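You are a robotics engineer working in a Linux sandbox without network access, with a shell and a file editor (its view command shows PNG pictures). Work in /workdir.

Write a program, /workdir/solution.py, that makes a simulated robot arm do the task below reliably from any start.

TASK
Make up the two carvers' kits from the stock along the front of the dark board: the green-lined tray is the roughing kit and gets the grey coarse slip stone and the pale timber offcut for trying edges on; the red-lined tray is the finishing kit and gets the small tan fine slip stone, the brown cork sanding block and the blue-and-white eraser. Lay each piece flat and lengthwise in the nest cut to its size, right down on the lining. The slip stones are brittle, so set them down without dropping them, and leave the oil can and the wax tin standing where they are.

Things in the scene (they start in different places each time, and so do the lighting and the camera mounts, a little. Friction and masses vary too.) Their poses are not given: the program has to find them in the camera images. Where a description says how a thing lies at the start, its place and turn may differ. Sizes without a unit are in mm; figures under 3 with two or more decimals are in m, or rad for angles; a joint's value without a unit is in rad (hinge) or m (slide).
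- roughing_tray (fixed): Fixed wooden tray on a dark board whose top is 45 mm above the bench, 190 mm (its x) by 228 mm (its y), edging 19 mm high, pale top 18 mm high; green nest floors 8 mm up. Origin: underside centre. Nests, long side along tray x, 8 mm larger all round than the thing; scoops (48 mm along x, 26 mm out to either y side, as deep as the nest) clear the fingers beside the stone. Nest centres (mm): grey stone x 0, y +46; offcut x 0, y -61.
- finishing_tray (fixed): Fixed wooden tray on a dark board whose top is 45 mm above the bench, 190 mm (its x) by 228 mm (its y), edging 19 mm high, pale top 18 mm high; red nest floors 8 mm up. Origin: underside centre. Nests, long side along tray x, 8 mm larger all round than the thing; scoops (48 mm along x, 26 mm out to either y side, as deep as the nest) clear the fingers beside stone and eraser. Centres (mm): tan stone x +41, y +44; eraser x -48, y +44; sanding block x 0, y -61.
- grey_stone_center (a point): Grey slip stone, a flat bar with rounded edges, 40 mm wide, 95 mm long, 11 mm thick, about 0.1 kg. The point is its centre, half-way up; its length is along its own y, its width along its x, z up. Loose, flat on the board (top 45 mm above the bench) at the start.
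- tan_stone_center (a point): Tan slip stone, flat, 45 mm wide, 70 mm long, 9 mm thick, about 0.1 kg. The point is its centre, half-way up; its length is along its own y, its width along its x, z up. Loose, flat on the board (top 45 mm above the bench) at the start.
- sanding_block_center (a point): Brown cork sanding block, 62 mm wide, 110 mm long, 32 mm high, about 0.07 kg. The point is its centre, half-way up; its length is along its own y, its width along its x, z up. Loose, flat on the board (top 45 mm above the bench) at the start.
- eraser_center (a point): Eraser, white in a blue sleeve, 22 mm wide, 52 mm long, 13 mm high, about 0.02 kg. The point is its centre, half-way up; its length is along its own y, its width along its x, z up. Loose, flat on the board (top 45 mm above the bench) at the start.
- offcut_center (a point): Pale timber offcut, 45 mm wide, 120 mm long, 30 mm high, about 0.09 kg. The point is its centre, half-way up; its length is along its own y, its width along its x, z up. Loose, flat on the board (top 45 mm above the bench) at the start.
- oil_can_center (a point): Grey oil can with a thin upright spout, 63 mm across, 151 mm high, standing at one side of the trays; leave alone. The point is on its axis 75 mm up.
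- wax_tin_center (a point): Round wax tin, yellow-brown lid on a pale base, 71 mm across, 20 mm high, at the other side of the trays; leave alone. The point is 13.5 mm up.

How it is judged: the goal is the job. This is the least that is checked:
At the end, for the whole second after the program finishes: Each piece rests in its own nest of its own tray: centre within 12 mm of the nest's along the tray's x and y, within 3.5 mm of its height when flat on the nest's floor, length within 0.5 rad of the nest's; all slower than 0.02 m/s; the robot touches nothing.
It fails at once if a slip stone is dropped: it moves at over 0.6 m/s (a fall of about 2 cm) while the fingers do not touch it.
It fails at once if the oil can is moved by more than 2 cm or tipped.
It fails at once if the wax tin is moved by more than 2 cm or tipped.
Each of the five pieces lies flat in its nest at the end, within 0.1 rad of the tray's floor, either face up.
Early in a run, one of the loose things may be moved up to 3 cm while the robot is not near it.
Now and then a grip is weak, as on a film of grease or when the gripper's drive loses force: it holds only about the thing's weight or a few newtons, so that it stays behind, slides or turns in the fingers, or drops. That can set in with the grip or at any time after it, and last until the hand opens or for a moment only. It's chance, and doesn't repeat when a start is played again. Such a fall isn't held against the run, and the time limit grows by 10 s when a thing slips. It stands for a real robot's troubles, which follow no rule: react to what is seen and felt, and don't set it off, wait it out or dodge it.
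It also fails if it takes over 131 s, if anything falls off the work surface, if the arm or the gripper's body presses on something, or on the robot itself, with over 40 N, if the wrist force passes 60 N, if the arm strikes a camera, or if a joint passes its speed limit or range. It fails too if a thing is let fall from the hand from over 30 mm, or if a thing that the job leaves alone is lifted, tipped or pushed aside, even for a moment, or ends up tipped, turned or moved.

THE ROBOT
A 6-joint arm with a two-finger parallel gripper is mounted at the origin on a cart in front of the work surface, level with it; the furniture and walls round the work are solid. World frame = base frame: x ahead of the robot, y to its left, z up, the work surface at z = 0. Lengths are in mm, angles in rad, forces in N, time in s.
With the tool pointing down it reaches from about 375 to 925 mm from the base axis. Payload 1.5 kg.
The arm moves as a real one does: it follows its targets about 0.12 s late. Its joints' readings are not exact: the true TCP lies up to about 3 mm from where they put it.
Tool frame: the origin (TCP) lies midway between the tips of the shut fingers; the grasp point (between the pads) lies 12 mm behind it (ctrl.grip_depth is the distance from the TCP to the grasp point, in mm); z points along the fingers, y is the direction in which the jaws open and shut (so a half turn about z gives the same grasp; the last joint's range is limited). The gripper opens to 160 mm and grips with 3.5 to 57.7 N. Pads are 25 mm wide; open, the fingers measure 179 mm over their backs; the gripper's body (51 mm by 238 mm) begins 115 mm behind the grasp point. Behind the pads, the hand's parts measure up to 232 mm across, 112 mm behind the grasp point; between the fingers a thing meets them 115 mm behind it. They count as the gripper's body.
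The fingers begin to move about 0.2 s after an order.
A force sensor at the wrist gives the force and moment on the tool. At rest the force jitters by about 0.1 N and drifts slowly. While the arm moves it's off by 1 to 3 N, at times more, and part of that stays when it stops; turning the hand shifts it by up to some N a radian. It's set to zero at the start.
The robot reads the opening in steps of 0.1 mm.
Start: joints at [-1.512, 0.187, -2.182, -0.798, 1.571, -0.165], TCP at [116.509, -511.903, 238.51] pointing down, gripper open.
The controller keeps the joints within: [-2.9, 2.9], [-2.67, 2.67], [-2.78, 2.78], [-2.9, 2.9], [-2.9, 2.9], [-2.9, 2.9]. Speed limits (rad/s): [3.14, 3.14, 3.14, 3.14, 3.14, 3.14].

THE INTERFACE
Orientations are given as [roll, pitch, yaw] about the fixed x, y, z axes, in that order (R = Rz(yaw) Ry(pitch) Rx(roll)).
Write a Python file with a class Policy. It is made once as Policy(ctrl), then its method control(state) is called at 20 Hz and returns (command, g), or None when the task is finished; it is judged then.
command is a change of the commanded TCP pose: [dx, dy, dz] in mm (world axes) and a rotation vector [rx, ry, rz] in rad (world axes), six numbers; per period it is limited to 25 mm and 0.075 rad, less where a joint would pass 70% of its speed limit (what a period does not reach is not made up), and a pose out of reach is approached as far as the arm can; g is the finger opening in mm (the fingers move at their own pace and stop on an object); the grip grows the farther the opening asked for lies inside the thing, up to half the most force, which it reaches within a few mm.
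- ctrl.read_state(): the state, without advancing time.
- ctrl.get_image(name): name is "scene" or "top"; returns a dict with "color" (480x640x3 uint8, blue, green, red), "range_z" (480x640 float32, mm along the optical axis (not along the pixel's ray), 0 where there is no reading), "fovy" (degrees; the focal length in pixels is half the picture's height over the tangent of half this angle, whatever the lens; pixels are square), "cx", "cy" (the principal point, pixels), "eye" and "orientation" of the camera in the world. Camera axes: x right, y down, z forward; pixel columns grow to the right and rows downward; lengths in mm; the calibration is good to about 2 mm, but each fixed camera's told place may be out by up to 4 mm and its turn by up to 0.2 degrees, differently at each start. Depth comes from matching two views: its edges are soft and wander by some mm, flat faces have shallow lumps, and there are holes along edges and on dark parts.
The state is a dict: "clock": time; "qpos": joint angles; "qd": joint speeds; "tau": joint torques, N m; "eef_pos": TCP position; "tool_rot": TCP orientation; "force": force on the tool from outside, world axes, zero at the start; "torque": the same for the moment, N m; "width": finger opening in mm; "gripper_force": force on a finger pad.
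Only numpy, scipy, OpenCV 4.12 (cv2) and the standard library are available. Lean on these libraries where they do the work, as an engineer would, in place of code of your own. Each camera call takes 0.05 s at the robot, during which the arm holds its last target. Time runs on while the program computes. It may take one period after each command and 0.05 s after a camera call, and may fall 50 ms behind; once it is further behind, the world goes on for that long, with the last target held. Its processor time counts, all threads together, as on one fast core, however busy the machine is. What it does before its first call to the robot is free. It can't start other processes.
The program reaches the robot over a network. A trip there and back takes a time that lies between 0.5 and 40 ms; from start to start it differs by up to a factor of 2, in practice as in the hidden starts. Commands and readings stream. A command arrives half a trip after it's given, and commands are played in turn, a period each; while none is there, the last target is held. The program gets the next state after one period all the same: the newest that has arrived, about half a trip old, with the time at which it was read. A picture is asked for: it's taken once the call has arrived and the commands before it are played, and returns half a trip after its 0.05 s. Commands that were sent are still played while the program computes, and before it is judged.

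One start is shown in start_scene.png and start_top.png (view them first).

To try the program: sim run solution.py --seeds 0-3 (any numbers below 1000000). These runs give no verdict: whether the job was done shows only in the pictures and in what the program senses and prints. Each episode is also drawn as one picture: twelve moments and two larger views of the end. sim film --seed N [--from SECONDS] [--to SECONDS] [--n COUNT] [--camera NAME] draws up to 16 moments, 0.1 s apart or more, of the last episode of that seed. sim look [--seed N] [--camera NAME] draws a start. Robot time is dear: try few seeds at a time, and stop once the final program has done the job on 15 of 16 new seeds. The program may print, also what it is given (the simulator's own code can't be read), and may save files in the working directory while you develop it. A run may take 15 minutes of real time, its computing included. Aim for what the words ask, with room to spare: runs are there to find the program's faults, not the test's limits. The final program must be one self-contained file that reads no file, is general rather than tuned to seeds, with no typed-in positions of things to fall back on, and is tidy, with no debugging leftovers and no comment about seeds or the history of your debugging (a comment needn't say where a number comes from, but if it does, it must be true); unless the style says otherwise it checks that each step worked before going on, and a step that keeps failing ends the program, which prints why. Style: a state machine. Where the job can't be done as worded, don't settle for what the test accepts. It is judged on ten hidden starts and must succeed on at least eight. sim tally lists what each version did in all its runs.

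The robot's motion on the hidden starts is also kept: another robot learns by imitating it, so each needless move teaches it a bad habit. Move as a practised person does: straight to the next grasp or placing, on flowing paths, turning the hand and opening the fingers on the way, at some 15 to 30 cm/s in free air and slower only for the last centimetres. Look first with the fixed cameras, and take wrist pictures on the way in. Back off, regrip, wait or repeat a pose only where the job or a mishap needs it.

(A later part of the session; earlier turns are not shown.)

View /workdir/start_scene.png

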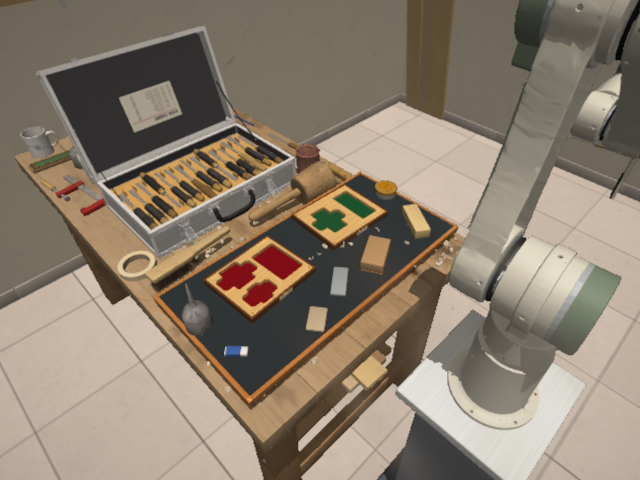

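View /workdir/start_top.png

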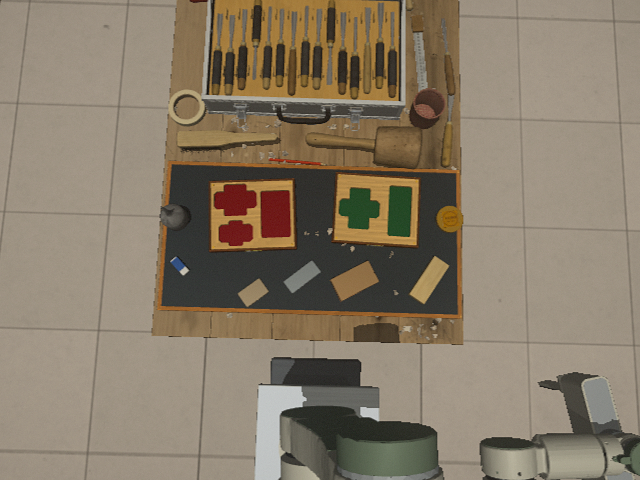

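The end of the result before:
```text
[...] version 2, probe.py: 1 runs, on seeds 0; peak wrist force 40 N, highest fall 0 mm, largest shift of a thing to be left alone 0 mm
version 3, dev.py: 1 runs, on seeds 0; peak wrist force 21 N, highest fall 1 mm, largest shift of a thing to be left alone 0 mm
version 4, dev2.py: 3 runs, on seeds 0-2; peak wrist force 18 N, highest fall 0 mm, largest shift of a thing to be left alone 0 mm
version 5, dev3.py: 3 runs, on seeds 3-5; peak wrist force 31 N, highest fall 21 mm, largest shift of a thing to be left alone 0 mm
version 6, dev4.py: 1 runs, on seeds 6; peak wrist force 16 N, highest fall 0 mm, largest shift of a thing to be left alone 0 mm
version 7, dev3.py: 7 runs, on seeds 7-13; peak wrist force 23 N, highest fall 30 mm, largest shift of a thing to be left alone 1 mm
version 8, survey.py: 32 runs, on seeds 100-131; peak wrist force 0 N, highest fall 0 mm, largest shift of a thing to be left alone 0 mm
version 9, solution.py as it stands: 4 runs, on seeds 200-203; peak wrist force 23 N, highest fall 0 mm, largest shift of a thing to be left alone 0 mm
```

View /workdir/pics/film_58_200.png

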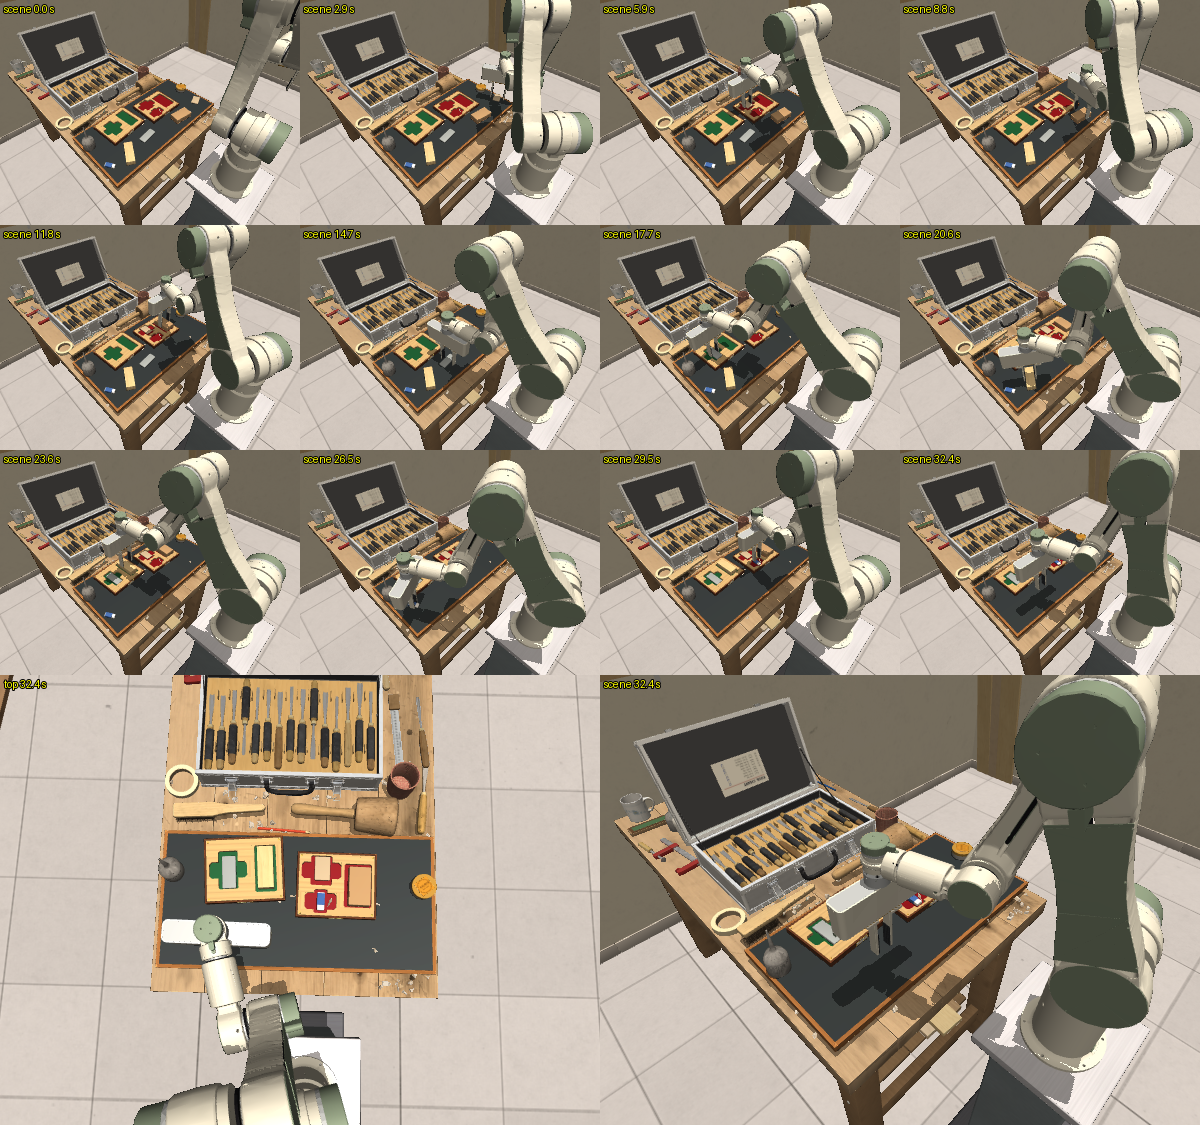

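```bash
cd /workdir && sim film --seed 200 --from 9 --to 12.5 --n 12 --camera scene; cat dev.py lg.py; sim run dev.py --seeds 200
```

```bash
cd /workdir && sed -n 344,720p solution.py
```

```bash
cd /workdir && sed -n 720,1066p solution.py
```

```text
picture: /workdir/pics/part_0_200.png
import sys, pickle, time, os, numpy as np
sys.path.insert(0,'/workdir')
import solution as S
class Ctrl:
    def __init__(s,c,o): s.c=c; s.o=o; s.grip_depth=c.grip_depth
    def read_state(s): return s.c.read_state()
    def get_image(s,n):
        im=s.c.get_image(n); s.o.ims.append((len(s.o.log),n,dict(im,range_z=im['range_z'].astype('f2')))) if len(s.o.ims)<38 else s.o.ims.append(s.o.ims[-1]); return im
class Policy(S.Policy):
    def __init__(s,c):
        s.log=[]; s.ims=[]; s.ev=[]; s.name='survey'; s.pics=[]
        super().__init__(Ctrl(c,s))
        of=S.fit_piece
        def fp(views,piece,guess,reach,rounds=22):
            r=of(views,piece,guess,reach,rounds); s.ev.append((len(s.ims),[v.name for v in views],piece.name,piece.size,guess,reach,r.pose,r.visible,r.fit,r.score)); return r
        S.fit_piece=fp
        ol=s.arm.learn_offset
        def lo(pl,seen): er=pl.axes@(seen[:2]-pl.spot)-pl.effect@s.arm.offset[:2]; ol(pl,seen); print('      seen',s.ev[-1][2],'err',er.round(1),'off',s.arm.offset[:3].round(1),'vis %.2f fit %.2f'%s.ev[-1][7:9])
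        s.arm.learn_offset=lo
    def run(s):
        cur=s.survey
        try:
            while cur:
                s.name=cur.__name__; s.enter()
                cur=yield from cur()
        except S.GiveUp as r: s.report('giving up %s'%r)
    def enter(s):
        t=s.state['clock']; n=s.name
        if n=='reach': print('%.1f reach'%t,s.piece.name,s.grasp.hand.round(2),'cost %.0f open %.0f'%(s.grasp.cost,s.grasp.opening),'' if s.grasp.target is s.piece.nest else 'RESTAGE')
        if n=='carry': print('      held %.1f F %.1f inhand %s offz %.1f'%(s.held_width,s.state['gripper_force'],s.in_hand[:3].round(1),s.arm.offset[2]))
        if n in('release','press_level'): print('      %.1f early %.1f F %.1f'%(t,s.hand()[2]-s.placing_pose()[2],s.state['gripper_force']))
        if n=='search': print('%.1f search'%t)
    def tweak(s,c): return c
    def control(s,st):
        t=time.process_time(); c=super().control(st)
        if c is not None: c=s.tweak(c)
        s.log.append((st,s.name,s.arm.sent.copy(),s.opening,time.process_time()-t))
        if c is None:
            key='%d'%abs(s.ims[0][2]['eye'][0]*100); print('KEY',key,[(p.name[:4],(p.pose-p.nest)[[0,1,5]].round(2).tolist()) for p in s.scene.pieces] if s.scene else '')
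            pickle.dump((s.log,s.ims,s.ev,{k:(c.fix,c.depth_gain,c.window) for k,c in s.scene.cameras.items()} if s.scene else None),open('/workdir/data/r%s.pkl'%key,'wb'))
        return c
np.set_printoptions(suppress=True,linewidth=200)
import sys,pickle,numpy as np
np.set_printoptions(precision=1,suppress=True,linewidth=200)
log=pickle.load(open('data/r%s.pkl'%sys.argv[1],'rb'))[0]; t0,t1=map(float,sys.argv[2:4]); pv=None
for st,n,sent,g,dt in log:
    if t0<=st['clock']<=t1:
        v=0 if pv is None else np.linalg.norm(st['eef_pos']-pv['eef_pos'])/max(st['clock']-pv['clock'],1e-3)
        print('%.2f %-8s'%(st['clock'],n[:8]),sent[:3],st['eef_pos'],'v%3.0f'%v,st['force'],'%.1f %.1f %.1f'%(g,st['width'],st['gripper_force']),'%.0fms'%(dt*1000))
    pv=st
seed 200: ran (31.56 s, 0.38 s of it while the program computed)
  peaks (forces smoothed over 0.04 s; joint_speed as a share of its limit): {'wrist_N': 22.72, 'joint_speed': 0.53}
  printed:
    0.0 reach tan stone [ 437.73 -305.09   46.5     0.      0.     -1.16] cost 0 open 71 
          held 44.7 F 28.8 inhand [-0.  -0.   3.3] offz 0.5
          6.2 early -0.2 F 28.8
    6.5 reach sanding block [ 410.04 -118.1    63.      0.      0.      1.43] cost 0 open 88 
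          seen tan stone err [-3.  -2.3] off [-1.  -2.2  0.5] vis 1.00 fit 1.00
          held 62.4 F 28.8 inhand [ 2.4 -0.  -2.3] offz 0.5
          11.4 early 4.2 F 28.9
    11.4 s: the sanding block touched 4 mm early
          11.8 early 3.0 F 28.9
    12.1 reach grey stone [445.73 125.9   46.5    0.     0.    -1.46] cost 0 open 66 
          seen sanding block err [-0.8  0.5] off [-1.4 -1.8  0.5] vis 1.00 fit 1.00
          held 39.8 F 28.8 inhand [0.6 0.  3.7] offz 0.5
          17.5 early -0.5 F 28.8
    17.7 reach offcut [422.88 274.22  61.     0.     0.    -0.58] cost 0 open 71 
          seen grey stone err [ 1.6 -0.2] off [-0.7 -1.6  0.5] vis 1.00 fit 1.00
          held 44.9 F 28.8 inhand [-0.3 -0.  -1.3] offz 0.5
          22.3 early -0.4 F 28.9
    22.5 reach eraser [440.25 383.72  46.5    0.     0.     0.56] cost 0 open 48 
          seen offcut err [ 0.1 -0.2] off [-0.7 -1.6  0.5] vis 1.00 fit 1.00
          held 21.2 F 28.9 inhand [-0.2  0.   4.8] offz 0.5
          28.1 early 0.1 F 28.9
          seen eraser err [-1.1 -0.8] off [-0.8 -1.7  0.5] vis 1.00 fit 1.00
    30.1 s: both kits are made up
    KEY 31869 [('grey', [1.67, 0.09, -0.02]), ('offc', [0.26, -0.15, -0.01]), ('tan ', [-2.76, -2.54, -0.02]), ('eras', [-0.84, -0.66, -0.02]), ('sand', [0.81, -0.13, -0.01])]
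seed 200 drawn, picture: /workdir/pics/film_59_200.png
1 run
```

```text
        top *= 0.5 + 0.5 * like[:, :count]
        level = 1 / (1 + ((height - face[..., 2])[:, count:] / 8) ** 2)
        return ((top, inner[..., 3] * outer[..., 3]), (low, low_inner[..., 3] * low_outer[..., 3]),
                (like, clear), (level, clear[:, count:]))

    def __call__(self, poses):
        top, low, colour, level = (value * seen + 0.4 * (1 - seen)
                                   for value, seen in self.evidence(poses))
        edges = top + self.low_weight * (low - top)
        return edges.mean(axis=1) + 0.4 * colour.mean(axis=1) + 0.3 * level.mean(axis=1)

    def quality(self, pose):
        """The share of the piece that is in sight, and how well that part fits, from 0 to 1."""
        (top, top_seen), (low, low_seen), *face = self.evidence(pose[None])
        edge_seen = np.minimum(top_seen, low_seen) + 1e-6
        middle = np.s_[:, -self.MIDDLE[0] * self.MIDDLE[1]:]
        fits = [np.average(value[middle], weights=seen[middle] + 1e-6) / 0.85 for value, seen in face]
        return edge_seen.mean(), min(np.average(np.maximum(top, low) > 0.3, weights=edge_seen), *fits)


@dataclass
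class Sighting:
    pose: np.ndarray
    visible: float      # share of the piece's outline that the first view shows
    fit: float
    score: float

    @property
    def good(self):
        return self.visible > LEAST_VISIBLE and self.fit > GOOD_FIT


def fit_piece(views, piece, guess, reach, rounds=22):
    """Fit the piece to the views, within reach of the guess."""
    matches = [BoxMatch(view, piece, guess, reach[2]) for view in views]

    def score(poses):
        return np.mean([match(poses) for match in matches], axis=0)

    pose = best_pose(score, guess, reach, rounds) if any(reach) else guess
    visible, fit = np.array([match.quality(pose) for match in matches]).T
    return Sighting(pose, visible[0], np.average(fit, weights=visible ** 2), score(pose[None])[0])


def fit_tray(view, pieces, guess, reach):
    """Fit a tray by the step in brightness from its pale top down into its nests."""
    points, normals = [], []
    for piece in pieces:
        cutouts = piece.cutouts()
        for size in cutouts:
            rim, out = outline(size, 8)
            bare = np.all([(np.abs(rim + 5 * out)[:, :2] > other / 2 + 3).any(axis=1)
                           for other in cutouts], axis=0)
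            points.append(rim[bare] + [*piece.nest_centre, 0])
            normals.append(out[bare])
    points, normals = np.concatenate(points), np.concatenate(normals) * BoxMatch.STEP
    model = np.r_[points + normals, points - normals]
    grey = cv2.cvtColor(view.colour, cv2.COLOR_BGR2GRAY)

    def score(poses):
        pale, nest = np.split(view.sample(grey, to_world(poses, model)), 2, axis=1)
        return (pale - nest).mean(axis=1)

    return best_pose(score, guess, reach)


# ---------------------------------------------------------------- the model of the scene

class Scene:
    """Finds everything in a first pair of pictures, then keeps track of the pieces."""
    # Search ranges round a guessed pose.
    EXACT = (0, 0, 0, 0, 0, 0)
    NEAR = (7, 7, 0, 0, 0, 0.12)
    WIDE = (12, 12, 0, 0, 0, 0.3)
    FREE = (12, 12, 9, 0.55, 0.55, 0.35)

    def __init__(self, images):
        self.cameras = {name: Camera(name, np.zeros(6)) for name in images}
        self.kits = {lining: [Piece(*row) for row in rows] for lining, rows in KITS.items()}
        self.pieces = [piece for kit in self.kits.values() for piece in kit]
        self.board = self.find_board(self.view("top", images["top"]))
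        for name, image in images.items():
            self.frame_board(name, image)
        top, side = self.level(images)
        self.trays = {lining: self.find_tray(top, lining) for lining in KITS}
        self.find_bystanders(top)
        self.find_pieces(top)
        self.register(top, side)
        views = self.level(images)
        self.find_bystanders(views[0])
        for lining, kit in self.kits.items():
            tray = self.trays[lining]
            for piece in kit:
                centre = to_world(tray, np.array([[*piece.nest_centre, 0]]))[0]
                piece.nest = flat_pose(centre, FLOOR_Z + piece.size[2] / 2,
                                       half_turn_near(tray[5], 0))
                piece.seen_at(piece.pose)
                for view in views:
                    self.learn_colours(view, piece)

    def view(self, name, image):
        return View(self.cameras[name], image)

    @staticmethod
    def find_board(view):
        level = np.abs(view.height - BOARD_Z) < 14
        grey = np.abs(view.tint).max(axis=-1) < 0.3
        mask = largest_blob(opened(level & grey, 3))
        if mask.sum() < 5000:
            raise GiveUp("the dark board is not in sight")
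        centre, size, yaw = bounding_box(view.on_plane(view.rays[mask], BOARD_Z)[:, :2])
        return to_world(flat_pose(centre, BOARD_Z, yaw), rectangle(size + 12))[:, :2]

    def frame_board(self, name, image):
        camera = self.cameras[name]
        space = np.array([[*xy, z] for xy in self.board for z in (0, BOARD_Z + CAN_HEIGHT / 2)])
        corners = self.view(name, image).project(space)
        low = np.maximum(corners.min(axis=0) - 6, 0).astype(int)
        high = np.minimum(corners.max(axis=0) + 6, camera.window[2:]).astype(int)
        camera.window = (*low, *(high - low))

    def over_board(self, view, margin=0.0):
        """Mask of the pixels that look at the board, grown by the margin."""
        centre, size, yaw = bounding_box(self.board)
        corners = to_world(flat_pose(centre, BOARD_Z, yaw), rectangle(size + 2 * margin))
        mask = np.zeros(view.height.shape, np.uint8)
        return cv2.fillConvexPoly(mask, np.rint(view.project(corners)).astype(np.int32), 1) > 0

    def within_board(self, view):
        """Mask of the pixels whose points lie straight above the board."""
        low, high = self.board.min(axis=0), self.board.max(axis=0)
        return cv2.inRange(view.points, (*low, 0), (*high, np.inf)) > 0

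    def level(self, images):
        """Scale each camera's depth so that the board comes out at its known height."""
        views = []
        for name, image in images.items():
            view = self.view(name, image)
            bare = self.over_board(view, -15) & (np.abs(view.height - BOARD_Z) < 12)
            bare &= view.brightness < np.percentile(view.brightness[bare], 75)
            self.cameras[name].depth_gain *= ((view.eye[2] - BOARD_Z)
                                              / (view.eye[2] - np.median(view.height[bare])))
            views.append(self.view(name, image))
        return views

    def find_tray(self, view, lining):
        """The tray's pose at rim height, from the patches of lining in its nests."""
        blue, red = view.tint[..., 0], view.tint[..., 1]
        lined = {"green": (red < -0.25) & (blue < -0.1),
                 "red": (red > 0.65) & (blue > -0.45)}[lining]
        mask = opened(lined & self.over_board(view) & (np.abs(view.height - FLOOR_Z) < 14), 5)
        count, labels, stats, _ = cv2.connectedComponentsWithStats(mask.astype(np.uint8))
        kit = self.kits[lining]
        if count <= len(kit):
            raise GiveUp(f"the {lining} tray's nests are not all in sight")
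        patches = [view.on_plane(view.rays[labels == 1 + label], (FLOOR_Z + RIM_Z) / 2)[:, :2]
                   for label in np.argsort(-stats[1:, cv2.CC_STAT_AREA])[:len(kit)]]
        seen = np.array([complex(*patch.mean(axis=0)) for patch in patches])
        nests = np.array([complex(*piece.nest_centre) for piece in kit])
        shapes = [np.sort(np.max(piece.cutouts(), axis=0)) for piece in kit]
        unlike = [[np.abs(np.sort(bounding_box(patch)[1]) - shape).sum() for patch in patches]
                  for shape in shapes]
        seen = seen[linear_sum_assignment(unlike)[1]]
        yaw = np.angle(np.vdot(nests - nests.mean(), seen - seen.mean()))
        centre = seen.mean() - nests.mean() * np.exp(1j * yaw)
        guess = flat_pose((centre.real, centre.imag), RIM_Z, yaw)
        return fit_tray(view, kit, guess, (5, 5, 0, 0, 0, 0.06))

    def find_bystanders(self, view):
        """The oil can is the one tall thing on the board; the wax tin's lid is deep yellow."""
        tall = (view.height > BOARD_Z + 50) & (view.height < BOARD_Z + CAN_HEIGHT)
        grey = np.abs(view.tint).max(axis=-1) < 0.3
        inside = self.within_board(view)
        can = largest_blob(opened(tall & grey & inside, 5))
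        lid_z = BOARD_Z + TIN_HEIGHT
        yellow = (view.tint[..., 0] < -1.0) & (np.abs(view.height - lid_z) < 14)
        tin = largest_blob(opened(yellow & inside, 7))
        if not can.any() or not tin.any():
            raise GiveUp("the oil can and the wax tin are not both in sight")
        self.can = np.array(cv2.minEnclosingCircle(view.points[can][:, :2].copy())[0])
        self.tin = view.on_plane(view.rays[tin], lid_z)[:, :2].mean(axis=0)

    def find_pieces(self, view):
        """Tell the five bright things on the bare board apart by size, height and colour."""
        bare = self.over_board(view, -4) & (self.terrain([], grow=8).at(view.points) <= BOARD_Z)
        dark = np.median(view.brightness[bare])
        mask = opened(bare & (view.brightness > 1.4 * dark), 5)
        count, labels = cv2.connectedComponents(mask.astype(np.uint8))
        boxes, costs = [], []
        for label in range(1, count):
            blob = labels == label
            height = np.median(view.height[blob])
            centre, size, yaw = bounding_box(view.on_plane(view.rays[blob], height)[:, :2])
            warm = np.median(view.tint[blob][:, 1] - view.tint[blob][:, 0]) > 0.25
            boxes.append((centre, yaw))
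            costs.append([np.abs(np.r_[size, height - BOARD_Z] - piece.size).sum()
                          + 15 * (warm == (piece.name in ("grey stone", "eraser")))
                          for piece in self.pieces])
        if len(boxes) < len(self.pieces):
            raise GiveUp(f"only {len(boxes)} loose pieces are in sight")
        for row, column in zip(*linear_sum_assignment(costs)):
            piece, (centre, yaw) = self.pieces[column], boxes[row]
            guess = flat_pose(centre, BOARD_Z + piece.size[2] / 2, yaw)
            sighting = fit_piece([view], piece, guess, self.WIDE)
            if not sighting.good:
                raise GiveUp(f"nothing on the board fits the {piece.name}")
            piece.pose = sighting.pose

    def register(self, top, side):
        """Correct both cameras' poses as little as makes them agree on where things are."""
        marks = rectangle(TRAY_SIZE / 2)
        pairs = [(to_world(tray, marks),
                  to_world(fit_tray(side, self.kits[lining], tray, (14, 14, 0, 0, 0, 0.03)), marks))
                 for lining, tray in self.trays.items()]
        for piece in self.pieces:
            sighting = fit_piece([side], piece, piece.pose, (14, 14, 0, 0, 0, 0.06))
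            if sighting.good:
                pairs.append((piece.pose[None, :3], sighting.pose[None, :3]))
        in_top, in_side = (np.concatenate(points) for points in zip(*pairs))

        def corrected(view, fix, points):
            rays = Rotation.from_rotvec(fix[3:]).apply(points - view.eye)
            eye = view.eye + fix[:3]
            return (eye + rays * ((points[:, 2] - eye[2]) / rays[:, 2])[:, None])[:, :2]

        spread = np.tile([2.0, 2.0, 2.0, 0.0017, 0.0017, 0.0017], 2)

        def residuals(steps):
            fix = steps * spread
            apart = corrected(top, fix[:6], in_top) - corrected(side, fix[6:], in_side)
            return np.r_[apart.ravel() / 0.8, steps]

        fix = least_squares(residuals, np.zeros(12), loss="soft_l1", f_scale=2).x * spread
        self.cameras[top.name].fix, self.cameras[side.name].fix = fix[:6], fix[6:]
        for pose in [*self.trays.values(), *(piece.pose for piece in self.pieces)]:
            pose[:2] = corrected(top, fix[:6], pose[None, :3])[0]
            pose[5] += fix[5]

    @staticmethod
    def learn_colours(view, piece):
        """Note the range of colours on the piece's top, from coolest to warmest."""
        length, width, height = piece.size
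        face = to_world(piece.pose[None], grid(np.linspace(-1, 1, 12) * (length / 2 - 5),
                                               np.linspace(-1, 1, 3) * (width / 2 - 7), height / 2))
        in_sight = view.sample(view.height, face)[0] < face[0, :, 2] + 9
        if in_sight.mean() < 0.6 and piece.colours:
            piece.colours[view.name] = piece.colours["top"]
            return
        samples = view.sample(view.colour, face)[0]
        if piece.colours:
            samples = samples[in_sight]
        by_warmth = samples[np.argsort(samples[:, 2] / (samples[:, 0] + 1))]
        coolest, _, warmest = (np.median(part, axis=0) for part in np.array_split(by_warmth, 3))
        piece.colours[view.name] = np.linspace(coolest, warmest, 3)

    def terrain(self, pieces, grow=0.0):
        """The height map with the given pieces on it, outlines grown by some mm."""
        terrain = Terrain(self.board)
        for lining, tray in self.trays.items():
            terrain.paint(to_world(tray, rectangle(TRAY_SIZE + 2 * grow)), RIM_Z + 0.5)
            for piece in self.kits[lining]:
                for size in piece.cutouts():
                    terrain.paint(to_world(tray, rectangle(size - 2 * grow, piece.nest_centre)),
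                                  FLOOR_Z)
        for piece in pieces:
            terrain.paint_face(to_world(piece.pose,
                                        rectangle(piece.size + 2 * grow, z=piece.size[2] / 2)))
        terrain.paint_disc(self.tin, TIN_RADIUS + 8 + grow, BOARD_Z + TIN_HEIGHT + 10)
        terrain.paint_disc(self.can, CAN_RADIUS + 10 + grow, BOARD_Z + 0.7 * CAN_HEIGHT)
        terrain.paint_disc(self.can, 18 + grow, BOARD_Z + CAN_HEIGHT + 8)
        return terrain

    def terrain_round(self, piece, grow=0.0):
        others = [other for other in self.pieces if other is not piece and not other.lost]
        return self.terrain(others, grow)

    def obstacles(self, held=None):
        """The terrain to steer by: a little too large, and high wherever a lost piece may be."""
        terrain = self.terrain_round(held, grow=2)
        for piece in self.pieces:
            if piece.lost:
                terrain.paint_face(rectangle(piece.size[[0, 0]] + 60, piece.pose[:2], BOARD_Z + 55))
        return terrain

    def depths_under_others(self, piece, pose):
        """For each other piece that overlaps it in this pose: how far below that one it lies."""
        points = to_world(pose, underside(piece.size - [4, 4, 0]))
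        for other in self.pieces:
            if other is not piece and not other.lost:
                local = (points - other.pose[:3]) @ matrix(other.pose)
                overlap = np.all(np.abs(local[:, :2]) < other.size[:2] / 2, axis=1)
                if overlap.any():
                    yield -other.size[2] / 2 - local[overlap, 2].mean()

    def covered(self, piece):
        return any(depth > 0 for depth in self.depths_under_others(piece, piece.pose))

    def nest_blocked(self, piece):
        return bool(list(self.depths_under_others(piece, piece.nest)))

    def follow(self, view, piece):
        """Check a piece that waits on the board, and tell whether it has been moved."""
        there = fit_piece([view], piece, piece.pose, self.EXACT)
        if there.visible <= LEAST_VISIBLE:
            return False
        if there.fit < 0.9 or view.name == "top":
            near = fit_piece([view], piece, piece.pose, self.WIDE)
            shift = np.abs(piece.corners(near.pose) - piece.corners(piece.pose)).max()
            if not there.good or (shift > 5 and near.score > there.score + 0.1):
                piece.lost = not self.search_board(view, piece)
                return True
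            if view.name == "top" and min(near.visible, near.fit) > 0.9:
                piece.seen_at(near.pose)
        return False

    def verify(self, views, piece):
        """If its nest is in clear sight, see whether the piece is in it, and if not, where it is."""
        if self.covered(piece):
            return
        seen = fit_piece(views[:1], piece, piece.nest, (9, 9, 0, 0, 0, 0.2))
        if seen.visible < 0.75:
            return
        if seen.good and piece.overhang(seen.pose) < 0.5:
            piece.seen_at(seen.pose)
        elif not self.search_everywhere(views, piece):
            piece.confirmed = False

    def search_board(self, view, piece):
        """Look for the piece lying flat on the bare board, where it shows even in shadow."""
        terrain, piece.size = self.terrain_round(piece), piece.flat_size
        z = BOARD_Z + piece.size[2] / 2
        found = [fit_piece([view], piece, flat_pose(centre, z, yaw), self.WIDE)
                 for centre, _, yaw in self.blobs(view, piece)]
        found = [seen for seen in found if seen.good and seen.fit > 0.8
                 and terrain.at(to_world(seen.pose, underside(piece.size))).max() <= BOARD_Z]
        if found:
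            piece.seen_at(max(found, key=lambda seen: seen.score).pose)
        return bool(found)

    def search_everywhere(self, views, piece, least_fit=GOOD_FIT):
        """Look for the piece resting on anything: flat, tilted or on its side."""
        terrains = [self.terrain_round(piece, grow) for grow in (0, -3, 3)]
        places = [(piece.pose[:2], piece.pose[2] + piece.size[2] / 2, piece.pose[5])]
        for view in views:
            places += [blob for blob in self.blobs(view, piece)
                       if all(np.linalg.norm(blob[0] - other[0]) > 8 for other in places[1:])]
        sizes = [piece.flat_size]
        if piece.flat_size[2] > piece.flat_size[1] / 2:
            sizes.append(piece.flat_size[[0, 2, 1]])
        found = []
        for (centre, top, yaw), piece.size in product(places, sizes):
            guess = flat_pose(centre, top - piece.size[2] / 2, yaw)
            rough = fit_piece(views[:1], piece, guess, self.EXACT)
            if rough.visible > 0.6 and rough.fit > 0.25:
                found += [(seen.score - penalty, seen, piece.size)
                          for seen, penalty in self.resting_poses(views, piece, guess, terrains)
                          if seen.fit > least_fit and seen.visible > 0.7]
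        piece.size = piece.flat_size
        if found:
            _, best, piece.size = max(found, key=lambda entry: entry[0])
            piece.seen_at(best.pose)
        return bool(found)

    def resting_poses(self, views, piece, guess, terrains):
        """Fits of the ways the piece could lie near the guess, each with a penalty for oddness.

        Pictures tell a tilt poorly, so it is taken from what the piece rests on. The terrains'
        outlines differ by a few mm, since an edge may or may not just catch it.
        """
        free = fit_piece(views, piece, guess, self.FREE, rounds=45)
        fits, rests = [(free, 0.15)], []
        for terrain in terrains:
            rest = self.settle(terrain, piece, free.pose)
            if all(np.abs(piece.corners(rest) - piece.corners(other)).max() > 2 for other in rests):
                rests.append(rest)
                fits.append((fit_piece(views, piece, rest, self.NEAR), 0.0))
        for seen, penalty in fits:
```

```text
        for seen, penalty in fits:
            points = to_world(seen.pose, underside(piece.size))
            sunk = (terrains[0].at(points) - points[:, 2]).max()
            if sunk > -8:
                yield seen, penalty + 0.015 * max(0, abs(sunk) - 1)

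    def blobs(self, view, piece):
        """Centre, top height and yaw of the largest unexplained things of the piece's colour."""
        above = view.height - self.terrain_round(piece, grow=3).at(view.points)
        tall = cv2.dilate((view.height > BOARD_Z + 85).astype(np.uint8), np.ones((5, 5))) > 0
        mask = opened(self.within_board(view) & ~tall & (above > 3.5)
                      & (likeness(view, piece) > 0.4), 3)
        mask = cv2.morphologyEx(mask.astype(np.uint8), cv2.MORPH_CLOSE, np.ones((3, 3)))
        _, labels, stats, _ = cv2.connectedComponentsWithStats(mask)
        areas = stats[1:, cv2.CC_STAT_AREA]
        for label in np.argsort(-areas)[:4]:
            if areas[label] > piece.size[0] * piece.size[1] / 35:
                blob = labels == 1 + label
                blob &= view.height > np.percentile(view.height[blob], 70) - 12
                top = np.median(view.height[blob])
                centre, _, yaw = bounding_box(view.on_plane(view.rays[blob], top)[:, :2])
                yield centre, top, yaw

    @staticmethod
    def settle(terrain, piece, pose):
        """The height and tilt at which the piece would rest on the terrain in this place."""
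        points = to_world(pose, underside(piece.size))
        plane = np.c_[np.ones(len(points)), points[:, :2] - points[:, :2].mean(axis=0)]
        z, *slope = linprog([1, 0, 0], A_ub=-plane, b_ub=-terrain.at(points),
                            bounds=[(0, None), (-0.8, 0.8), (-0.8, 0.8)]).x
        normal = np.r_[-np.array(slope), 1] / np.hypot(1, np.hypot(*slope))
        along = np.array([np.cos(pose[5]), np.sin(pose[5]), 0])
        along[2] = along[:2] @ slope
        along /= np.linalg.norm(along)
        return pose_of(np.r_[pose[:2], z + piece.size[2] / 2 * normal[2]],
                       np.c_[along, np.cross(normal, along), normal])


# ---------------------------------------------------------------- grasps

def finger_tips(inner, outer, margin=0.0):
    """Points that cover the fingertips for all openings from inner to outer, in the hand's frame."""
    ys = np.linspace(inner / 2, outer / 2 + FINGER_THICKNESS + margin, 5)
    return grid(np.linspace(-1, 1, 5) * (PAD_WIDTH / 2 + margin), np.r_[-ys, ys], 0)


BODY = grid(np.linspace(-0.5, 0.5, 4) * BODY_SIZE[0], np.linspace(-0.5, 0.5, 15) * BODY_SIZE[1],
            BODY_HEIGHT)


@dataclass
class Grasp:
    hand: np.ndarray        # the hand's pose at the piece
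    target: np.ndarray      # where the piece is to go: its nest, or a spot to regrip it on
    width: float
    opening: float
    touch: bool             # the fingertips go right down to what the piece lies on
    cost: float


def free_spot(scene, terrain, piece):
    """The nearest place on the bare board with room to lay the piece down and grip it again."""
    room = distance_transform_edt(terrain.z == BOARD_Z) * terrain.CELL
    xy = terrain.origin + terrain.CELL * np.dstack(np.indices(room.shape)[::-1])
    room[np.linalg.norm(xy, axis=-1) < MIN_REACH + 20] = 0
    for bystander in (scene.can, scene.tin):
        room[np.linalg.norm(xy - bystander, axis=-1) < BODY_SIZE[1] / 2 + 50] = 0
    roomy = xy[room >= min(room.max(), piece.size[0] / 2 + 25)]
    return roomy[np.argmin(np.linalg.norm(roomy - piece.pose[:2], axis=1))]


def grasp_options(scene, terrain, piece):
    """Lists of (cost, target, turn, tilt), the better list first."""
    tilts = (0, 0.15, -0.15, 0.3, -0.3)
    across = piece.misses not in (2, 3)         # after two misses, try it by its ends
    if across and not piece.on_side and not scene.nest_blocked(piece):
        yield [(40 * abs(tilt), piece.nest, 0.0, tilt) for tilt in tilts]
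    spot = flat_pose(free_spot(scene, terrain, piece), BOARD_Z + piece.flat_size[2] / 2,
                     piece.pose[5])
    endwise = half_turn_near(piece.pose[5] + np.pi / 2, piece.nest[5]) - piece.pose[5]
    if piece.on_side:                           # hold it by its ends and roll it flat
        yield [(100, spot + [0, 0, 0, 2 * tilt * np.sign(endwise), 0, 0], endwise, tilt)
               for tilt in (np.pi / 4, -np.pi / 4)]
    elif not piece.on_board or not scene.nest_blocked(piece):
        yield [(100 + 40 * abs(tilt) + 50 * (turn == 0 and not across), spot, turn, tilt)
               for turn, tilt in product((0.0, endwise), tilts)]


def plan_grasp(scene, piece):
    """The plainest grasp that leaves the hand clear both at the piece and at its target."""
    if scene.covered(piece):
        return None
    terrain = scene.terrain_round(piece)
    for options in grasp_options(scene, terrain, piece):
        best = None
        trials = [(cost + 0.6 * abs(shift) + 2 * (13 - gap), *option, shift, gap)
                  for (cost, *option), shift, gap
                  in product(options, (0, 6, -6, 14, -14, 24, -24), (13, 9, 6, 3.5))]
        for trial in sorted(trials, key=lambda trial: trial[0]):
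            if best and best.cost <= trial[0]:
                break
            grasp = try_grasp(terrain, piece, *trial)
            if grasp and (not best or grasp.cost < best.cost):
                best = grasp
        if best:
            return best
    return None


def try_grasp(terrain, piece, cost, target, turn, tilt, shift, gap):
    """The grasp turned and tilted from the piece's axes and shifted along the pads, if it fits."""
    length, width = piece.size[:2] if turn == 0 else piece.size[1::-1]
    height = piece.size[2]
    if abs(shift) > length / 2 - 10:
        return None
    bite = min(height - TIP_GAP, np.inf if piece.on_side else 14)
    axes = matrix(flat_pose((0, 0), 0, turn) + [0, 0, 0, 0, tilt, 0])
    back = (height / 2 - bite + PAD_WIDTH / 2 * abs(np.sin(tilt))) / np.cos(tilt)
    position = shift * np.array([np.cos(turn), np.sin(turn), 0]) + back * axes[:, 2]

    def lift_needed(pose, gap, margin):
        tips = finger_tips(width + 5, width + 2 * gap, margin) @ axes.T
        points = to_world(pose, np.r_[tips, BODY @ axes.T] + position)
        return (terrain.at(points) + TIP_GAP - points[:, 2]).max() / (matrix(pose) @ axes)[2, 2]

    at_piece = lift_needed(piece.pose, gap, min(0.5 * gap, 5))
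    lift = max(0, at_piece, lift_needed(target, RELEASE_GAP, 3))
    if bite - lift * np.cos(tilt) < (4 if height < 20 else 7):
        return None
    hand = pose_of(to_world(piece.pose, (position + lift * axes[:, 2])[None])[0],
                   matrix(piece.pose) @ axes)
    return Grasp(hand, target, width, width + 2 * gap, lift - at_piece < 1.5, cost + 4 * lift)


# ---------------------------------------------------------------- motion

class Stroke:
    """A smooth change of pose: the speed rises, holds and falls again."""

    def __init__(self, change, duration, ramp, start=0.0):
        self.change, self.duration, self.start = np.asarray(change, float), duration, start
        self.times = np.linspace(0, duration, 80)
        edge = np.minimum(self.times, duration - self.times) / min(ramp, duration / 2)
        speed = 1 - np.cos(np.pi * np.minimum(edge, 1))
        self.shares = np.r_[0, np.cumsum(speed[1:] + speed[:-1])]
        self.shares /= self.shares[-1]

    @classmethod
    def at_speed(cls, change, speed, ramp):
        full = max(np.linalg.norm(change[:3]) / speed, np.linalg.norm(change[3:]) / TURN_SPEED)
        duration = full + ramp if full > ramp else 2 * np.sqrt(full * ramp)
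        return cls(change, max(duration, 2 * PERIOD), ramp)

    @classmethod
    def landing(cls, drop):
        """A descent that slows down well before its last centimetre."""
        tail = min(9.0, drop / 2)
        stroke = cls.at_speed(vertical(tail - drop), DESCENT_SPEED, 0.45)
        if drop > 1:
            ease = cls(vertical(-tail), 0.6, 0.25, start=max(stroke.duration - 0.3, 0))
            times = np.linspace(0, ease.end, 80)
            stroke.shares = ((drop - tail) * stroke.share(times) + tail * ease.share(times)) / drop
            stroke.times, stroke.duration = times, ease.end
        stroke.change = vertical(-drop)
        return stroke

    @property
    def end(self):
        return self.start + self.duration

    def share(self, time):
        return np.interp(time - self.start, self.times, self.shares)

    def time_of(self, share):
        """How long after its start the given share of the change is made."""
        return np.interp(share, self.shares, self.times)


def vertical(dz):
    return np.array([0, 0, dz, 0, 0, 0], float)


@dataclass
class Placing:
    """A laid piece's centre is expected at axes @ (centre - spot) = effect @ (the arm's offset)."""
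    spot: np.ndarray
    axes: np.ndarray        # rows: along the piece and across it
    effect: np.ndarray


class Arm:
    """Plays overlapping strokes. Poses are in the cameras' world; `sent` and `base` in the arm's."""

    def __init__(self, state):
        self.sent = flat_pose(START_TCP, START_TCP[2], state["tool_rot"][2])
        self.base = self.sent.copy()
        self.strokes = []
        self.time = 0.0
        self.offset = np.zeros(6)           # the hand's place as seen and felt, less its reading
        self.doubt = np.eye(2) * 3.0 ** 2   # covariance of that offset's x and y
        self.knows_height = False           # the fingertips have felt the board

    def measured(self, state):
        axes = Rotation.from_euler("xyz", state["tool_rot"]).as_matrix() * [1, -1, -1]
        return pose_of(state["eef_pos"], axes) + self.offset

    def planned(self, time):
        return self.base + self.offset + sum(s.change * s.share(time) for s in self.strokes)

    @property
    def goal(self):
        return self.planned(np.inf)

    @property
    def end(self):
        return max([stroke.end for stroke in self.strokes], default=self.time)

    def add(self, stroke, start):
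        stroke.start = start
        self.strokes.append(stroke)
        return stroke

    def halt(self, z=None):
        """Drop the plan: hold the height, or go to z at once, and coast to a stop sideways."""
        here = self.planned(self.time)
        velocity = (here - self.planned(self.time - PERIOD)) / PERIOD
        velocity[2] = 0
        self.base, self.strokes = here - self.offset, []
        if z is not None:
            self.base[2] = z - self.offset[2]
        if np.any(velocity):
            braking = 0.25
            coast = self.add(Stroke(velocity * braking, 2 * braking, braking), self.time - braking)
            self.base -= coast.change / 2

    def believe(self, state):
        """Take the measured pose for the commanded one, after the arm failed to follow."""
        self.sent = self.measured(state) - self.offset
        self.base, self.strokes = self.sent.copy(), []

    def learn_offset(self, placing, seen):
        """Compare where a piece was seen with where the hand's readings say it was laid."""
        error = placing.axes @ (seen[:2] - placing.spot) - placing.effect @ self.offset[:2]
        if np.abs(error).max() < 15:
            spread = placing.effect @ self.doubt @ placing.effect.T + 1.5 ** 2 * np.eye(2)
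            gain = self.doubt @ placing.effect.T @ np.linalg.inv(spread)
            self.offset[:2] += gain @ error
            self.doubt += 0.7 ** 2 * np.eye(2) - gain @ placing.effect @ self.doubt

    def command(self):
        self.time += PERIOD
        step = self.planned(self.time) - self.offset - self.sent
        step /= max(1, np.linalg.norm(step[:3]) / 20, np.linalg.norm(step[3:]) / 0.07)
        turn = Rotation.from_matrix(matrix(self.sent + step) @ matrix(self.sent).T).as_rotvec()
        self.sent = self.sent + step
        return np.r_[step[:3], turn]

    def travel(self, goal, terrain, shape, short=0.0, plumb=18.0):
        """Rise, cross and descend in one curve that keeps the shape's points clear of the terrain.

        The last `plumb` mm go straight down and end `short` mm above the goal.
        Returns the crossing and the descent.
        """
        start = self.goal
        change = (goal - start) * [1, 1, 0, 1, 1, 1]
        shares = np.unique(np.r_[np.linspace(0, 1, 25), np.geomspace(0.004, 0.04, 4),
                                 1 - np.geomspace(0.004, 0.04, 4)])
        cross = Stroke.at_speed(change, TRAVEL_SPEED, 0.5)
        times = cross.time_of(shares)
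        sideways = np.r_[-change[1], change[0], 0, 0, 0, 0] / max(np.linalg.norm(change[:2]), 1)
        routes = []
        for bulge in (0, 45, -45, 90, -90):
            out = Stroke(bulge * sideways, cross.duration / 2, cross.duration)
            swing = out.share(times) - out.share(times - out.duration)
            poses = start + np.outer(shares, change) + np.outer(swing, out.change)
            heights = self.safe_heights(poses, terrain, shape, goal[2], plumb)
            cramped = max(0, MIN_REACH - np.linalg.norm(poses[:, :2], axis=1).min())
            routes.append((heights.max() + 0.5 * abs(bulge) + 3 * cramped, out, heights))
            if routes[0][0] < BOARD_Z + 85:
                break
        _, out, heights = min(routes, key=lambda route: route[0])

        end_z = goal[2] + short
        cruise = max(heights.max() + 4, start[2], end_z)
        rise = Stroke.at_speed(vertical(cruise - start[2]), RISE_SPEED, 0.35)
        descent = Stroke.landing(cruise - end_z)
        risen = rise.time_of((heights - start[2]) / max(cruise - start[2], 1e-6))
        sunk = descent.time_of((cruise - heights) / max(cruise - end_z, 1e-6))
        self.add(rise, self.time)
        self.add(cross, self.time + max(0, (risen - times).max()))
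        self.add(out, cross.start)
        self.add(Stroke(-out.change, out.duration, cross.duration), out.end)
        self.add(descent, max(cross.start + (times - sunk).max(), rise.end - 0.1))
        return cross, descent

    @staticmethod
    def safe_heights(poses, terrain, shape, goal_z, plumb):
        """The least height of the hand at each pose; the headroom fades close to either end."""
        points = to_world(poses, shape)
        touching = (terrain.at(points) - points[..., 2]).max(axis=1) + poses[:, 2]
        gone, to_go = (np.linalg.norm(points - points[end], axis=-1).max(axis=1) for end in (0, -1))
        from_ends = np.minimum(gone, to_go)
        heights = np.where(from_ends > 1, touching + np.minimum(HEADROOM, 5 * from_ends), 0)
        arriving = (to_go > 1) & (to_go < 30) & (plumb > 0)
        return np.maximum(heights, arriving * (goal_z + np.minimum(plumb, 5 * to_go)))


# ---------------------------------------------------------------- the state machine

class Policy:
    """Each state is a generator that yields once a period and returns the next state.

    survey -> choose -> reach -> grip -> carry -> release -> choose ... -> inspect
    A touch that comes too soon leads to fingertips_landed, lift_clear or press_level.
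    A piece that is missed, slips or is not where it should be leads to search, then to choose.
    """

    def __init__(self, ctrl):
        self.ctrl = ctrl
        self.state = ctrl.read_state()
        self.arm = Arm(self.state)
        self.opening = self.state["width"]
        self.scene = None
        self.piece = None           # the piece being worked on
        self.grasp = None
        self.in_hand = None         # its pose in the hand's frame while it is held
        self.held_width = None
        self.free_force = np.zeros(3)
        self.machine = self.run()

    def control(self, state):
        self.state = state
        try:
            next(self.machine)
        except StopIteration:
            return None
        return self.arm.command(), self.opening

    def run(self):
        current = self.survey
        try:
            while current:
                current = yield from current()
        except GiveUp as reason:
            self.report(f"giving up: {reason}")

    # ---- states
```

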